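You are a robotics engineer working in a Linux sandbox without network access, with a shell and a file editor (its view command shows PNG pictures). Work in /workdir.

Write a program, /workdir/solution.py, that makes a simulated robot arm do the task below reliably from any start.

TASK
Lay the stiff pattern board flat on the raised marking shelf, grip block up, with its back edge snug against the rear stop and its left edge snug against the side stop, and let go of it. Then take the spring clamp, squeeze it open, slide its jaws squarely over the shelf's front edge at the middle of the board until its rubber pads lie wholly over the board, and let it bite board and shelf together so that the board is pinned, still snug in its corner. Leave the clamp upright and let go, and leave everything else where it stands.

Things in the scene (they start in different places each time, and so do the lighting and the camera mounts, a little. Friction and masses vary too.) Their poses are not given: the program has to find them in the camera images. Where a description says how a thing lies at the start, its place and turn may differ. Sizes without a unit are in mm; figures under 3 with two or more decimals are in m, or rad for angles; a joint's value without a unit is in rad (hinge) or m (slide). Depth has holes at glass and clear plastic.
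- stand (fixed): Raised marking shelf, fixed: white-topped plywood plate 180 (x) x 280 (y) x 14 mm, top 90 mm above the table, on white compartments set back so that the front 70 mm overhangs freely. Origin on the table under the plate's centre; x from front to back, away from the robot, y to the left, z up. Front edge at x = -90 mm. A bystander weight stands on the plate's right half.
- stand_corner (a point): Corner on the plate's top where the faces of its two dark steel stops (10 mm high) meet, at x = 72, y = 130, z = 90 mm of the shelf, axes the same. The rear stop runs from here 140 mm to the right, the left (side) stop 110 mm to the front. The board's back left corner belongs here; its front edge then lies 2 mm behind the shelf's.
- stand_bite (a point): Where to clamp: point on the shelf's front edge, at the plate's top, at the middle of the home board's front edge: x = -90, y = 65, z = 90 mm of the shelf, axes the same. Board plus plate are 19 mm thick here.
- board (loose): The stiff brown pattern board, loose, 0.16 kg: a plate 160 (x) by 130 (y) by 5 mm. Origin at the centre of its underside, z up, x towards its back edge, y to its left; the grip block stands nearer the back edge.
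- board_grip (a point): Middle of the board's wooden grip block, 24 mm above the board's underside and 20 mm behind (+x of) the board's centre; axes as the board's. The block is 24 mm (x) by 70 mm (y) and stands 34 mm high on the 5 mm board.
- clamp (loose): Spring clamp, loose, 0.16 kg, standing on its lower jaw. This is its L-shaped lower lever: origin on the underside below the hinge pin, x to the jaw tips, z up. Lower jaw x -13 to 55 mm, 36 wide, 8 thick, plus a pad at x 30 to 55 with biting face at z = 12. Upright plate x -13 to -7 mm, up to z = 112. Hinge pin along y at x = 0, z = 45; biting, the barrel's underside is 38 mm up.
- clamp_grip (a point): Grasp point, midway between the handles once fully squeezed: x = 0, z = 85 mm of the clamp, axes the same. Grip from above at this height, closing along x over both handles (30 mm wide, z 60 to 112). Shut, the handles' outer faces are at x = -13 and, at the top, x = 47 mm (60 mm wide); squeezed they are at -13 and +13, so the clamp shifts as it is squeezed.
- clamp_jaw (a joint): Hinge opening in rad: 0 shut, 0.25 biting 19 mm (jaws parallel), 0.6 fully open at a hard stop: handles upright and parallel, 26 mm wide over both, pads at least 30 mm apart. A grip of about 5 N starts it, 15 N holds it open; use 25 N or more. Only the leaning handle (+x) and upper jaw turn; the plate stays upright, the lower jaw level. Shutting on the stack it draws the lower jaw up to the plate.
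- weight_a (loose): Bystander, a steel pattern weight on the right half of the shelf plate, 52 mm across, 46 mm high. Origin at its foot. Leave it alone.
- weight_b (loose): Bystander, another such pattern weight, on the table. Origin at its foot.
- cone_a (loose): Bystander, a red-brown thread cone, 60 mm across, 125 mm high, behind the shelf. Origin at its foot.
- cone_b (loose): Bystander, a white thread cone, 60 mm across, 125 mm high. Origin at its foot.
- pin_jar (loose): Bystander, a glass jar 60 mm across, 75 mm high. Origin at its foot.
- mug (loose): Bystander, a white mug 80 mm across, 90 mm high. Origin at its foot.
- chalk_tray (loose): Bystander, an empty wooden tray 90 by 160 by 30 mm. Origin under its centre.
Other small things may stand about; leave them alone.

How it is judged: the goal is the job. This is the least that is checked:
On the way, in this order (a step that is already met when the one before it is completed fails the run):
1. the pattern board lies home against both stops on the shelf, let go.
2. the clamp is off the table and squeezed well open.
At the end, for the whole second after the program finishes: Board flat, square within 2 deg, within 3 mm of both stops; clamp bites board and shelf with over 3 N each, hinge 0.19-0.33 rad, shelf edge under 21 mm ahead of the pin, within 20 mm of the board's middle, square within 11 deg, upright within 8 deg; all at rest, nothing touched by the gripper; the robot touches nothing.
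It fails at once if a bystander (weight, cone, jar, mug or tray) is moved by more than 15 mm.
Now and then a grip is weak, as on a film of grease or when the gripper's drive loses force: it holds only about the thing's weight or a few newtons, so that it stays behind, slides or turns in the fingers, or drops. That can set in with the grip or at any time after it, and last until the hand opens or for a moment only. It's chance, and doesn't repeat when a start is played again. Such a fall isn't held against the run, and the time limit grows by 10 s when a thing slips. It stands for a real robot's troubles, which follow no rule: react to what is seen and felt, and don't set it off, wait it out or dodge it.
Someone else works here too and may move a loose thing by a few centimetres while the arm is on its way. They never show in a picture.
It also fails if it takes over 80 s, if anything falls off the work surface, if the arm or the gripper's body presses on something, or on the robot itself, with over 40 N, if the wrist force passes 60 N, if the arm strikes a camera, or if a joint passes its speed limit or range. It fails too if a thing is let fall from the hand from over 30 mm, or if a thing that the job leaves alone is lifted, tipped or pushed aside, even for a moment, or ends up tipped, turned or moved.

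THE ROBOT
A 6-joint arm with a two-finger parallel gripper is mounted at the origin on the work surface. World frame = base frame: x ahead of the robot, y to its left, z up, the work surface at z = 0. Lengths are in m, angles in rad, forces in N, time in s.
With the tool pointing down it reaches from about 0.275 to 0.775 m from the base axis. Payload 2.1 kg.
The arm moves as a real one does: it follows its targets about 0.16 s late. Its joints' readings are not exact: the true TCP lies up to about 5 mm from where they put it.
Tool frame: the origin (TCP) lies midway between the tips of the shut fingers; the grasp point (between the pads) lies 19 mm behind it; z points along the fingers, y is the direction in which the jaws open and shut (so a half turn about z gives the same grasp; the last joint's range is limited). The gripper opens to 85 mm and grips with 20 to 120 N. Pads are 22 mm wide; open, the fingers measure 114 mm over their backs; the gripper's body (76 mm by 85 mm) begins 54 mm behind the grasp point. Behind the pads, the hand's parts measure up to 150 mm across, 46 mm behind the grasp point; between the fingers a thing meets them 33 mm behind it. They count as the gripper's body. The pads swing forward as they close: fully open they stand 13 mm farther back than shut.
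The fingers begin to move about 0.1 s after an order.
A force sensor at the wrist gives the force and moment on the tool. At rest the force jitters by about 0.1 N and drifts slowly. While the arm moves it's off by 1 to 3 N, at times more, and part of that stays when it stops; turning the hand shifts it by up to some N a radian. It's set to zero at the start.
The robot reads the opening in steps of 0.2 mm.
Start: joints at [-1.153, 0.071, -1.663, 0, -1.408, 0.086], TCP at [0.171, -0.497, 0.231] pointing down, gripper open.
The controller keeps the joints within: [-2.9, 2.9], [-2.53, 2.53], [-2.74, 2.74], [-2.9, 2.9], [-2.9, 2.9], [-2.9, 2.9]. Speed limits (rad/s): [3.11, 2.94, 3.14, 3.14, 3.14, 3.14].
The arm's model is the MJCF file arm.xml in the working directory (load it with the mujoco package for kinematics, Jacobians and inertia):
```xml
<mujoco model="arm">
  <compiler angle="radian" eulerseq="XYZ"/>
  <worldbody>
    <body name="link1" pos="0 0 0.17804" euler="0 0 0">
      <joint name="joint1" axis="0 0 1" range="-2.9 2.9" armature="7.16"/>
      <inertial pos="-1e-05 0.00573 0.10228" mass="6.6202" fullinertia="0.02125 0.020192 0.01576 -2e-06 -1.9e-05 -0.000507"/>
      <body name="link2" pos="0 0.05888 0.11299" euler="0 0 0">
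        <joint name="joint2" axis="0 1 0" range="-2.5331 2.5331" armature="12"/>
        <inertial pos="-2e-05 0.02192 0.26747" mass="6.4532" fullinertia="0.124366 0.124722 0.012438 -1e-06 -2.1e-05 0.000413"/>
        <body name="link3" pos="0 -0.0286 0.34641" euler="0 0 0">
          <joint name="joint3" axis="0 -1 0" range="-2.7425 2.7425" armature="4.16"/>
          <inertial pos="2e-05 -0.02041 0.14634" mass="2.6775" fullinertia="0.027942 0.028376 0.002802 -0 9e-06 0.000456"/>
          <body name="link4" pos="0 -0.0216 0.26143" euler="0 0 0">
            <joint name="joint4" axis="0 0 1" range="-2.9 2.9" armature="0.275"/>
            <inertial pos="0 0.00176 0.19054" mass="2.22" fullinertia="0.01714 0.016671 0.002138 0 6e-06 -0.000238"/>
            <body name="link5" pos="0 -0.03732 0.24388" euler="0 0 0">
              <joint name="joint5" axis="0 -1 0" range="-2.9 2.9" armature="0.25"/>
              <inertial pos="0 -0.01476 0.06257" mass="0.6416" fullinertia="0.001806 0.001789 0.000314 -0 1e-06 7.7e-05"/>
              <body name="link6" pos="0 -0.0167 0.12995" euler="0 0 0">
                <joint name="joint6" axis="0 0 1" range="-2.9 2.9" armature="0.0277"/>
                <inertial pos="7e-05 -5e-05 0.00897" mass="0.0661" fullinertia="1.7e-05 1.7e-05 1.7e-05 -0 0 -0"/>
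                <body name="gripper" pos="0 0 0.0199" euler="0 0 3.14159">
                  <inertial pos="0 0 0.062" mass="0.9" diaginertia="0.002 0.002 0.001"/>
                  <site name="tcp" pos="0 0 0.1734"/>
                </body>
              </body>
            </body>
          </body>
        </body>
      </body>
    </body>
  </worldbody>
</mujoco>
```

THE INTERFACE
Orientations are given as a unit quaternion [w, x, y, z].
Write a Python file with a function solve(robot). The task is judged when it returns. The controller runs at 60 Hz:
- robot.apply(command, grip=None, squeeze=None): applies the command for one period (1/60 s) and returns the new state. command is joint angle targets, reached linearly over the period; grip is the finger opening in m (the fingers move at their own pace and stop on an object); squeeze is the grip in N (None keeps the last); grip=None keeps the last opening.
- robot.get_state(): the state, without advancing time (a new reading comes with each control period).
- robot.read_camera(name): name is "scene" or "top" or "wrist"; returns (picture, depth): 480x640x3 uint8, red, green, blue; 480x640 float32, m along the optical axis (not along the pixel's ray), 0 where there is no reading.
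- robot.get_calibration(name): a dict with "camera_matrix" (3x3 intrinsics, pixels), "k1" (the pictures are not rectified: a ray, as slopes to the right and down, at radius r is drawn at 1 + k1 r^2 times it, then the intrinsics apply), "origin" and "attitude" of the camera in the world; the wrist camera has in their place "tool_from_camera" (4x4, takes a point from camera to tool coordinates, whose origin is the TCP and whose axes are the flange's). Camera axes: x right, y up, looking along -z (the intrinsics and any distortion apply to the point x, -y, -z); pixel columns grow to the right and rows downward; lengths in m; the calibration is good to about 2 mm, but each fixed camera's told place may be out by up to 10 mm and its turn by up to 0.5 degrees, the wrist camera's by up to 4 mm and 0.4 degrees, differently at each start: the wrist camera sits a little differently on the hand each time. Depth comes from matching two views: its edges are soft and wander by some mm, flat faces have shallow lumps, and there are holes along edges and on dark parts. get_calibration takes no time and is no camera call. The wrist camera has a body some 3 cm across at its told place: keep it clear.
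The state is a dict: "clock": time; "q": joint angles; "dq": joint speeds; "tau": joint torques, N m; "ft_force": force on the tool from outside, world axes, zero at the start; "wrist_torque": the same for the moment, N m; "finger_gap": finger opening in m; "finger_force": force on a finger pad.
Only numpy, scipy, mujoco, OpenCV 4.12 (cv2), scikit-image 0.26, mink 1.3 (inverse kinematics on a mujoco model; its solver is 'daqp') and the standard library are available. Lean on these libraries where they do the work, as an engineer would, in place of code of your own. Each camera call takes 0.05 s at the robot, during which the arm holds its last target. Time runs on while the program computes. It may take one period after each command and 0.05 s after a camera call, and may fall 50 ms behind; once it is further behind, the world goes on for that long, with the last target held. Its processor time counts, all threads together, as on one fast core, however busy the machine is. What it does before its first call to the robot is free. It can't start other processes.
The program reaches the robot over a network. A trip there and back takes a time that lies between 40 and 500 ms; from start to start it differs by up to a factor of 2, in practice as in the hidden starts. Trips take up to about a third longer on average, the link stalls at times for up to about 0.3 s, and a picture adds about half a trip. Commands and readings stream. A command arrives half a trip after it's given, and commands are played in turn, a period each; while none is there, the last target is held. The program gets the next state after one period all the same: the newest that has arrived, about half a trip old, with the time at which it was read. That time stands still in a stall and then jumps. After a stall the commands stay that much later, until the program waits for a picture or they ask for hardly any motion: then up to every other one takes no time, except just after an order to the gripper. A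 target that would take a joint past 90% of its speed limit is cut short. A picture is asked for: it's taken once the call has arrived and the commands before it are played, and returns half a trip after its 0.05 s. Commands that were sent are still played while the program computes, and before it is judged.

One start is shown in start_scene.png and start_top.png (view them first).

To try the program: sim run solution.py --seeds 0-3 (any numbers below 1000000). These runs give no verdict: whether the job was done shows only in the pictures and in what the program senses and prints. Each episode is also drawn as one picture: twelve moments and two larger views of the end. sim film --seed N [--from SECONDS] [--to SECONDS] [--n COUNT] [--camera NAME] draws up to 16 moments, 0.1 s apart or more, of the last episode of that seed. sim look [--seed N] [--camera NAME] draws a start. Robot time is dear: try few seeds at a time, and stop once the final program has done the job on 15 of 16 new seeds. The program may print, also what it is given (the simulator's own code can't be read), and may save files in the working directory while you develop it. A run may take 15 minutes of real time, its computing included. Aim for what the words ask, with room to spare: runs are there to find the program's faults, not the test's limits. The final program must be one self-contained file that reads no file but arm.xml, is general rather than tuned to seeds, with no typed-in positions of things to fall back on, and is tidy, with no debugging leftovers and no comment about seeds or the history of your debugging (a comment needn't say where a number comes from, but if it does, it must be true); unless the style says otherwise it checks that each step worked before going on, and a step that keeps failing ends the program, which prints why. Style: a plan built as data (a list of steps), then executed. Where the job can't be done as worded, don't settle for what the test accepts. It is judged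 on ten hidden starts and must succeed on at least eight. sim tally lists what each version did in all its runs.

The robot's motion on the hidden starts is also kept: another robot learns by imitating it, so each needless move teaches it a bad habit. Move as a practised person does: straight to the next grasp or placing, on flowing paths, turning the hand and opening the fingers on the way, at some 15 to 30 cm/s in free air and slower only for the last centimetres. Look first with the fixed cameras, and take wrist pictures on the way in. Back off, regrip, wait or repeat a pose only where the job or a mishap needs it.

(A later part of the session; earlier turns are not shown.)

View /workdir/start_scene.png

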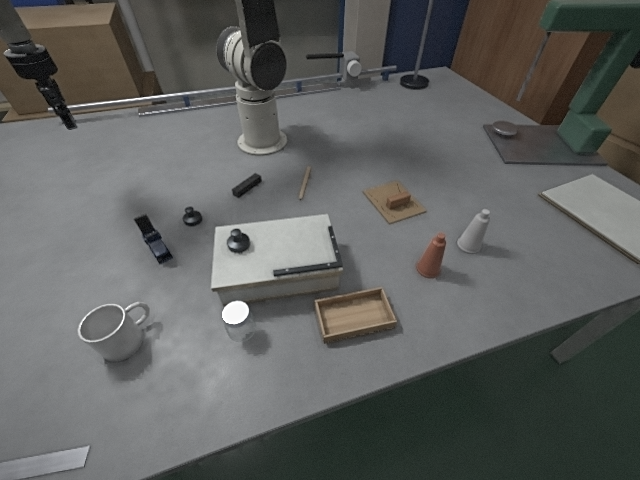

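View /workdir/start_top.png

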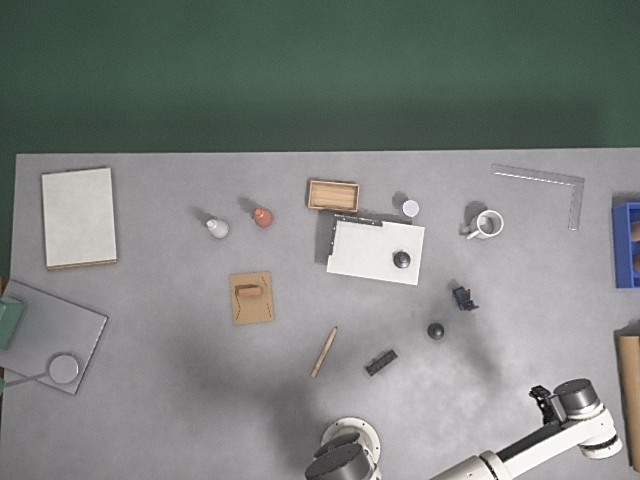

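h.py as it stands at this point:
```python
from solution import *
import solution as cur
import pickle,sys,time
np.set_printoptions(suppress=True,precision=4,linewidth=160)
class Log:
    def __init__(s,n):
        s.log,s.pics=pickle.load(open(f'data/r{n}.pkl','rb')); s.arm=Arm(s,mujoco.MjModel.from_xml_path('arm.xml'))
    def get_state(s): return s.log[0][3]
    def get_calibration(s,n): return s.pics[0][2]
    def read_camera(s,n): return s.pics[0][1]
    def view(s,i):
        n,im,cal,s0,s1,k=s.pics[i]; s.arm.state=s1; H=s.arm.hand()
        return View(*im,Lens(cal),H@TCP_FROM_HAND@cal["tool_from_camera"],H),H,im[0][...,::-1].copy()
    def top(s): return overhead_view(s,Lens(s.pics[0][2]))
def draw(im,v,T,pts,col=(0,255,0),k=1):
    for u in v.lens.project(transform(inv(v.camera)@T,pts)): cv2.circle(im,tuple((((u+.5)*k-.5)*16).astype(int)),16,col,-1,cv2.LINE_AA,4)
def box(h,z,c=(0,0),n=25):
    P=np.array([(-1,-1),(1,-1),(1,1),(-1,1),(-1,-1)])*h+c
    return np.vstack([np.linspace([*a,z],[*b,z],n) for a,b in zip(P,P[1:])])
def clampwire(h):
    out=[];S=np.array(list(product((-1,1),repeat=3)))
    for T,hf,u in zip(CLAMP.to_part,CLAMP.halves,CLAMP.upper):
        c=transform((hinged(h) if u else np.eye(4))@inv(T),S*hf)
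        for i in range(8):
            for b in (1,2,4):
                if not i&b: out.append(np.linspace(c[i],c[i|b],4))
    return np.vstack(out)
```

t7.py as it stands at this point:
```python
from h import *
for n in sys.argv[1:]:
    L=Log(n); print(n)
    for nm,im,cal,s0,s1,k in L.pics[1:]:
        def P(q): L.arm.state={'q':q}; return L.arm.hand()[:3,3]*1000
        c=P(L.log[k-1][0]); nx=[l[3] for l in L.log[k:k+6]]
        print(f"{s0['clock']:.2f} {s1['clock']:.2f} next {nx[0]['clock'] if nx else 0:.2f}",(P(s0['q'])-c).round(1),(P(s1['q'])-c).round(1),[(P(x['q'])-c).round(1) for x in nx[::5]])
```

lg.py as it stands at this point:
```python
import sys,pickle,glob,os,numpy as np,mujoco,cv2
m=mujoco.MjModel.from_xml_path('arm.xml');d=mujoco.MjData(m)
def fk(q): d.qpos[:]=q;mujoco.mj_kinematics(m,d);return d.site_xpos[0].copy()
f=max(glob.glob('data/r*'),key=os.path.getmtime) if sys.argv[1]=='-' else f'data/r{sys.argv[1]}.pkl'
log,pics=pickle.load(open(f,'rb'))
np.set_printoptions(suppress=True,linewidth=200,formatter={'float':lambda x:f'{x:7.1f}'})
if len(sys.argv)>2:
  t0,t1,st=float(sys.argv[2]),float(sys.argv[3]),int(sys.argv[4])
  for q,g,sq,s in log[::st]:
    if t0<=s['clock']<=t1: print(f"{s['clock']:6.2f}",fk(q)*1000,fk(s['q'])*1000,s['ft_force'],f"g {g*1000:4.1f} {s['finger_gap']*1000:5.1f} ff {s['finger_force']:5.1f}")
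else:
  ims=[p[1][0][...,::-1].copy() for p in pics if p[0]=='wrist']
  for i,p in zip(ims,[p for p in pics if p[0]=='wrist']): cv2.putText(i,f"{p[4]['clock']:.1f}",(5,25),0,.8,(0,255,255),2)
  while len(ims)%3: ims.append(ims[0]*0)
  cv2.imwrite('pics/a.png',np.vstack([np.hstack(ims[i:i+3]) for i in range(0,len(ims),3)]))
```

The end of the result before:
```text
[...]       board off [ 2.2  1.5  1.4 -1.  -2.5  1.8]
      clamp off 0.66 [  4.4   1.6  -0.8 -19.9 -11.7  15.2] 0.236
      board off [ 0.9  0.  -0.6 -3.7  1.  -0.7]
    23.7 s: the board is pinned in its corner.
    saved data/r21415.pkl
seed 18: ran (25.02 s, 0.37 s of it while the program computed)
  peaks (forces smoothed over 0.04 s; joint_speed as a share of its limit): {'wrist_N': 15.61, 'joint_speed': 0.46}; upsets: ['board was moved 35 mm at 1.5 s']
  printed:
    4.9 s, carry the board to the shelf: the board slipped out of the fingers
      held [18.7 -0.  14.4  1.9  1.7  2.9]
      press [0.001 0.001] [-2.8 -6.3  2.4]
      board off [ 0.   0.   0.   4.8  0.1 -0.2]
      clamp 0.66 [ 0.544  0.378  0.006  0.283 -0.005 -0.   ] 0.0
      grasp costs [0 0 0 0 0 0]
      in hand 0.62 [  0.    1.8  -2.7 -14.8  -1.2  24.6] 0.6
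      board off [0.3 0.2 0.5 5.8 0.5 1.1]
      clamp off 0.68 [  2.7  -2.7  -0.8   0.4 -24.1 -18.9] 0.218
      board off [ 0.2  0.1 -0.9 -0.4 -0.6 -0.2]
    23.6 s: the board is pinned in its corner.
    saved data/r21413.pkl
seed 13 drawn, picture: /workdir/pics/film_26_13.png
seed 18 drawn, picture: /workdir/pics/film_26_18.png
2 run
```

```bash
cd /workdir; cat > t11.py <<'E'
from h import *
L=Log(19422); v=L.top(); im=L.pics[0][1][0][...,::-1]
w=np.where(v.valid,v.warm,0); print(np.sort(w.ravel())[:60:5], np.sort(v.warm[250:400,400:520].ravel())[:60:5])
a=cv2.resize(im[250:400,400:520],None,fx=4,fy=4); b=cv2.resize((v.valid[250:400,400:520]*255).astype(np.uint8),None,fx=4,fy=4)
L=Log(19419); ims=[L.pics[i][1][0][...,::-1] for i in (2,3,-1)]
L=Log(19423); ims2=[p[1][0][...,::-1] for p in L.pics[-2:]]
t=np.zeros((600,1920,3),np.uint8); t[:,:480]=a; t[:,480:960]=b[...,None]; t[:480,1280:]=ims2[-1]
cv2.imwrite('pics/a.png',np.vstack([t,np.hstack(ims)]))
E
python t11.py; python t7.py 19419; python lg.py 19419 6.5 11 6; python lg.py 19423 16 22 8; sim film --seed 16 --from 15.8 --to 21.5 --n 12 --camera wrist
```

View /workdir/pics/a.png

View /workdir/pics/film_24_16.png

```text
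19419
4.46 4.74 next 4.86 [ -3.9 -10.4   1.8] [ 0.2 -0.8  1.2] [array([ 0.4, -0.4,  1.6]), array([ 0.4, -0.3,  1.3])]
8.24 8.52 next 8.54 [-0.1  2.1  1.2] [-0.   1.   0.6] [array([-0. ,  1. ,  0.6]), array([-0. ,  0.9,  0.4])]
11.09 11.32 next 11.34 [-0.5  0.2  0. ] [0.3 0.6 0.4] [array([0.3, 0.6, 0.4]), array([0.3, 0.6, 0.4])]
14.19 14.44 next 14.45 [ 3.5 11.2  2.2] [0.2 0.6 1. ] [array([0.2, 0.6, 1.1]), array([0.4, 0.4, 1.1])]
20.33 20.59 next 20.61 [ 0.7 -0.2 -9.5] [ 0.2  0.2 -0.1] [array([ 0.1,  0.2, -0.2]), array([ 0.1,  0.2, -0.6])]
25.32 25.60 next 25.62 [-1.3 -4.1  0.2] [ 0.1 -0.9  0.6] [array([ 0.1, -0.9,  0.6]), array([ 0.1, -0.7,  0.4])]
29.78 30.07 next 0.00 [-0.7  0.1 -2.3] [-0.  -0.2 -0.8] []
  6.53 [  552.0   416.3    57.1] [  552.0   416.9    22.0] [    0.3     0.1    -1.6] g  0.0  23.2 ff  41.4
  6.63 [  552.9   409.7    76.7] [  550.7   415.8    26.4] [    0.1    -0.2    -2.2] g  0.0  23.2 ff  41.4
  6.73 [  555.4   391.8    91.8] [  551.0   416.0    39.5] [    0.4     0.1    -1.5] g  0.0  23.2 ff  41.4
  6.83 [  559.0   366.9   102.5] [  551.9   415.4    56.8] [   -0.4     1.1    -1.4] g  0.0  23.2 ff  41.4
  6.92 [  562.6   341.0   112.6] [  553.6   410.2    74.7] [    0.3     1.7    -0.0] g  0.0  23.2 ff  41.4
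  7.03 [  566.3   315.1   122.4] [  555.9   396.0    89.7] [    0.2     1.2    -1.1] g  0.0  23.2 ff  41.4
  7.13 [  570.0   288.7   129.8] [  559.0   371.9   101.4] [   -0.6     0.5    -0.8] g  0.0  23.2 ff  41.4
  7.24 [  573.8   261.5   132.7] [  563.2   345.8   112.8] [   -0.3    -1.0    -0.5] g  0.0  23.2 ff  41.4
  7.34 [  577.8   233.9   133.0] [  566.0   326.4   120.2] [    0.6     0.2    -1.0] g  0.0  23.2 ff  41.4
  7.42 [  581.7   206.1   133.0] [  567.9   309.1   125.0] [    0.6    -0.3    -0.5] g  0.0  23.2 ff  41.4
  7.53 [  585.6   178.4   133.0] [  572.0   281.1   131.3] [    0.7     0.4    -0.9] g  0.0  23.2 ff  41.4
  7.64 [  589.5   150.8   133.0] [  576.3   249.0   134.1] [   -0.0     0.2    -0.6] g  0.0  23.2 ff  41.4
  7.74 [  592.8   127.0   132.4] [  580.1   221.2   134.4] [    0.1    -0.0    -1.0] g  0.0  23.2 ff  41.4
  7.83 [  594.6   114.4   131.5] [  583.6   195.8   134.3] [    0.3     0.2    -1.3] g  0.0  23.2 ff  41.4
  7.93 [  595.0   111.8   131.0] [  587.5   168.1   134.3] [    0.4     0.4    -0.8] g  0.0  23.2 ff  41.4
  8.03 [  595.0   111.8   131.0] [  591.2   142.0   134.1] [    0.3    -0.7    -1.7] g  0.0  23.2 ff  41.4
  8.13 [  595.0   111.8   131.0] [  593.8   122.7   133.4] [   -0.3    -1.2    -1.5] g  0.0  23.2 ff  41.4
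  8.24 [  595.0   111.8   131.0] [  594.9   113.8   132.2] [    0.4    -0.2    -1.6] g  0.0  23.2 ff  41.4
  8.62 [  595.4   111.8   130.9] [  595.0   112.6   131.4] [    0.0     0.3    -1.3] g  0.0  23.2 ff  41.4
  8.70 [  599.7   112.6   129.7] [  595.0   112.4   131.3] [    0.0     0.2    -1.2] g  0.0  23.2 ff  41.4
  8.82 [  608.5   114.2   127.3] [  595.0   112.0   131.0] [    0.1     0.3    -1.0] g  0.0  23.2 ff  41.4
  8.90 [  616.9   115.9   124.7] [  595.5   112.0   130.4] [   -0.7    -0.1    -1.2] g  0.0  23.2 ff  41.4
  9.03 [  621.1   117.0   122.1] [  601.3   113.2   129.5] [   -0.1    -0.0    -1.0] g  0.0  23.2 ff  41.4
  9.12 [  622.4   117.9   119.4] [  608.2   114.5   127.7] [    0.1    -0.2    -1.2] g  0.0  23.2 ff  41.4
  9.22 [  623.5   118.6   116.7] [  615.7   115.8   124.3] [    0.3     0.0    -1.2] g  0.0  23.2 ff  41.4
  9.32 [  624.6   119.4   114.1] [  619.6   116.7   120.5] [    0.1     0.2    -1.3] g  0.0  23.2 ff  41.4
  9.41 [  625.7   120.3   112.7] [  621.3   117.1   118.8] [   -0.2     0.1    -1.3] g  0.0  23.2 ff  41.4
  9.49 [  626.9   121.2   112.4] [  622.8   117.7   117.5] [    0.1     0.1    -0.9] g  0.0  23.2 ff  41.4
  9.61 [  628.1   122.1   112.3] [  624.3   118.9   115.1] [    0.2     0.1    -1.1] g  0.0  23.2 ff  41.4
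  9.72 [  629.1   122.9   112.2] [  625.4   120.0   113.2] [    0.2    -0.1    -1.3] g  0.0  23.2 ff  41.4
  9.82 [  629.6   123.2   112.2] [  626.7   121.0   112.6] [   -0.1     0.1    -1.3] g  0.0  23.2 ff  41.4
  9.90 [  629.6   123.3   112.2] [  628.0   121.9   112.5] [   -0.0    -0.2    -1.3] g  0.0  23.2 ff  41.4
 10.03 [  629.6   123.3   112.2] [  629.2   122.8   112.3] [   -0.3    -1.0    -0.8] g  0.0  23.2 ff  41.4
 10.09 [  629.6   123.3   112.2] [  629.4   122.8   112.2] [   -0.6    -1.8    -1.0] g  0.0  23.2 ff  41.5
 10.20 [  629.6   123.3   112.2] [  629.5   122.8   112.1] [   -1.1    -2.1    -1.1] g  0.0  23.2 ff  41.4
 10.32 [  629.6   123.3   112.2] [  629.6   122.9   112.2] [   -1.1    -2.5    -1.4] g  0.0  23.2 ff  41.4
 10.42 [  629.7   123.3   112.2] [  629.6   122.9   112.2] [   -1.3    -3.0    -1.5] g  0.0  23.2 ff  41.4
 10.51 [  630.3   123.2   112.2] [  629.6   122.9   112.2] [   -1.5    -3.3    -1.3] g  0.0  23.2 ff  41.4
 10.61 [  630.8   123.1   112.2] [  629.6   122.9   112.2] [   -1.6    -3.5    -1.2] g  0.0  23.2 ff  41.4
 10.71 [  630.8   123.1   112.2] [  629.7   123.0   112.2] [   -2.2    -3.9    -1.1] g  0.0  23.2 ff  41.4
 10.81 [  630.8   123.1   112.2] [  630.0   123.0   112.2] [   -3.4    -5.7    -0.3] g  0.0  23.2 ff  41.6
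 10.92 [  630.8   123.1   112.2] [  630.0   123.0   112.2] [   -5.3    -7.2     1.4] g 60.0  23.2 ff  41.8
 16.10 [  499.9  -382.7   126.1] [  534.3  -433.7    96.2] [    0.1     0.6    -1.7] g  0.0  25.0 ff  34.8
 16.26 [  481.7  -355.3   131.4] [  532.8  -432.6   102.4] [    0.2    -0.3    -2.1] g  0.0  25.0 ff  34.8
 16.37 [  463.5  -327.9   136.8] [  527.7  -425.9   111.3] [    0.9    -0.3    -1.6] g  0.0  25.0 ff  34.8
 16.52 [  446.3  -300.3   142.2] [  511.9  -402.1   121.4] [    0.6     0.4    -1.7] g  0.0  25.0 ff  34.8
 16.66 [  438.3  -270.3   147.0] [  493.5  -373.7   128.9] [    0.5     0.5    -1.6] g 80.0  25.0 ff  34.8
 16.78 [  440.1  -237.7   148.7] [  476.6  -348.1   134.3] [    0.4     0.4    -2.0] g 80.0  25.0 ff  34.8
 16.93 [  443.4  -204.5   148.8] [  457.4  -318.9   140.0] [   -0.2     0.5    -1.9] g  0.0  25.0 ff  34.8
 17.03 [  446.6  -171.4   148.6] [  445.5  -296.1   144.6] [   -0.5     0.8    -1.4] g  0.0  31.0 ff   7.3
 17.20 [  448.6  -151.1   148.3] [  440.1  -258.1   149.7] [   -0.3     0.8    -1.0] g  0.0  55.6 ff   4.0
 17.33 [  448.9  -150.6   148.8] [  442.3  -225.1   150.3] [    0.4     0.3    -0.1] g  0.0  68.6 ff   0.0
 17.46 [  452.2  -150.7   156.5] [  445.0  -193.9   150.1] [    0.1     1.5     0.0] g  0.0  50.7 ff   0.0
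 17.60 [  459.0  -150.8   173.4] [  447.9  -162.7   150.0] [    0.2     2.3    -0.2] g  0.0  29.1 ff   0.0
 17.73 [  461.0  -150.1   180.7] [  449.3  -152.2   149.9] [    0.6     1.1    -0.1] g 82.0   9.1 ff   0.0
 17.85 [  461.0  -150.1   180.7] [  448.7  -151.4   152.1] [   -0.5     0.7    -0.6] g 82.0   0.0 ff   0.0
 18.00 [  461.0  -150.1   180.7] [  454.2  -151.8   165.8] [   -0.7     0.3    -0.0] g 82.0   0.0 ff   0.0
 18.12 [  461.0  -150.1   180.7] [  460.2  -151.6   175.5] [    0.7     0.4     0.7] g 82.0   0.0 ff   0.0
 18.25 [  461.0  -150.1   180.7] [  460.8  -150.8   177.2] [    0.6     0.4    -0.6] g 82.0  15.7 ff   0.0
 18.38 [  461.0  -150.1   180.7] [  460.4  -150.6   180.1] [    0.3     0.7     0.4] g 82.0  35.8 ff   0.0
 18.53 [  461.0  -150.1   180.7] [  460.8  -150.4   181.3] [    0.1     0.7    -0.0] g 82.0  58.1 ff   0.0
 18.66 [  461.0  -150.1   180.7] [  460.9  -150.2   181.5] [    0.0     0.7     0.2] g 82.0  75.7 ff   0.0
 18.77 [  461.5  -150.1   182.9] [  461.0  -150.2   181.3] [   -0.1     0.5    -0.1] g 82.0  82.0 ff   0.0
 18.93 [  464.3  -150.2   195.6] [  461.0  -150.1   181.0] [   -0.1     0.5    -0.0] g 82.0  82.0 ff   0.0
 19.07 [  467.5  -149.8   214.9] [  461.3  -150.1   183.4] [   -0.3     0.8    -0.9] g 82.0  82.0 ff   0.0
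 19.19 [  457.0  -144.9   223.9] [  463.4  -150.2   193.0] [    0.2     0.0    -0.8] g 82.0  82.0 ff   0.0
 19.32 [  438.5  -137.7   221.1] [  467.1  -150.3   209.7] [    0.9     0.3     0.4] g 82.0  82.0 ff   0.0
 19.47 [  434.0  -136.0   220.0] [  459.5  -145.4   219.3] [    1.2     0.6     0.7] g 82.0  82.0 ff   0.0
 19.60 [  434.0  -136.0   220.0] [  442.0  -138.9   223.3] [   -1.3     0.4    -0.0] g 82.0  82.0 ff   0.0
 19.93 [  434.5  -136.2   219.2] [  434.5  -136.0   220.0] [    0.3     0.5     0.0] g 82.0  82.0 ff   0.0
 20.08 [  440.2  -137.8   210.8] [  434.2  -136.0   219.1] [    0.3     0.8     0.1] g 82.0  82.0 ff   0.0
 20.22 [  449.1  -140.4   197.7] [  435.9  -137.2   217.7] [    0.1     0.6     0.1] g 82.0  82.0 ff   0.0
 20.33 [  458.1  -143.1   184.5] [  441.1  -138.9   210.9] [    0.2     0.6     1.1] g 82.0  82.0 ff   0.0
 20.48 [  467.1  -145.7   171.3] [  449.7  -140.9   197.0] [    0.4     1.0    -0.4] g 82.0  82.0 ff   0.0
 20.61 [  476.1  -148.3   158.0] [  458.5  -143.2   183.6] [    0.1     0.7     0.3] g 82.0  82.0 ff   0.0
 20.74 [  485.1  -151.0   144.8] [  467.2  -145.7   171.1] [    0.1     0.7     0.2] g 82.0  82.0 ff   0.0
 20.88 [  493.6  -153.9   130.7] [  476.0  -148.3   157.6] [    0.3     0.7    -0.6] g 82.0  82.0 ff   0.0
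 20.99 [  499.1  -158.1   112.1] [  483.7  -150.5   145.7] [   -0.3     0.2    -0.4] g 82.0  82.0 ff   0.0
 21.14 [  503.4  -162.8    92.3] [  492.9  -153.4   130.4] [   -0.3     0.9     0.3] g 82.0  82.0 ff   0.0
 21.27 [  506.5  -166.1    78.3] [  498.9  -157.1   114.7] [   -0.1     0.8     0.3] g 82.0  82.0 ff   0.0
 21.40 [  507.6  -167.3    73.1] [  503.1  -161.7    94.8] [   -0.4     0.1    -0.4] g 82.0  82.0 ff   0.0
picture: /workdir/pics/part_1_16.png
Traceback (most recent call last):
  File "/workdir/t11.py", line 2, in <module>
    L=Log(19422); v=L.top(); im=L.pics[0][1][0][...,::-1]
  File "/workdir/h.py", line 7, in __init__
    s.log,s.pics=pickle.load(open(f'data/r{n}.pkl','rb')); s.arm=Arm(s,mujoco.MjModel.from_xml_path('arm.xml'))
                                                                 ~~~^^^^^^^^^^^^^^^^^^^^^^^^^^^^^^^^^^^^^^^^^^^
  File "/workdir/solution.py", line 627, in __init__
    self.state = robot.get_state()
                 ~~~~~~~~~~~~~~~^^
  File "/workdir/h.py", line 8, in get_state
    def get_state(s): return s.log[0][3]
                             ~~~~~^^^
IndexError: list index out of range
```

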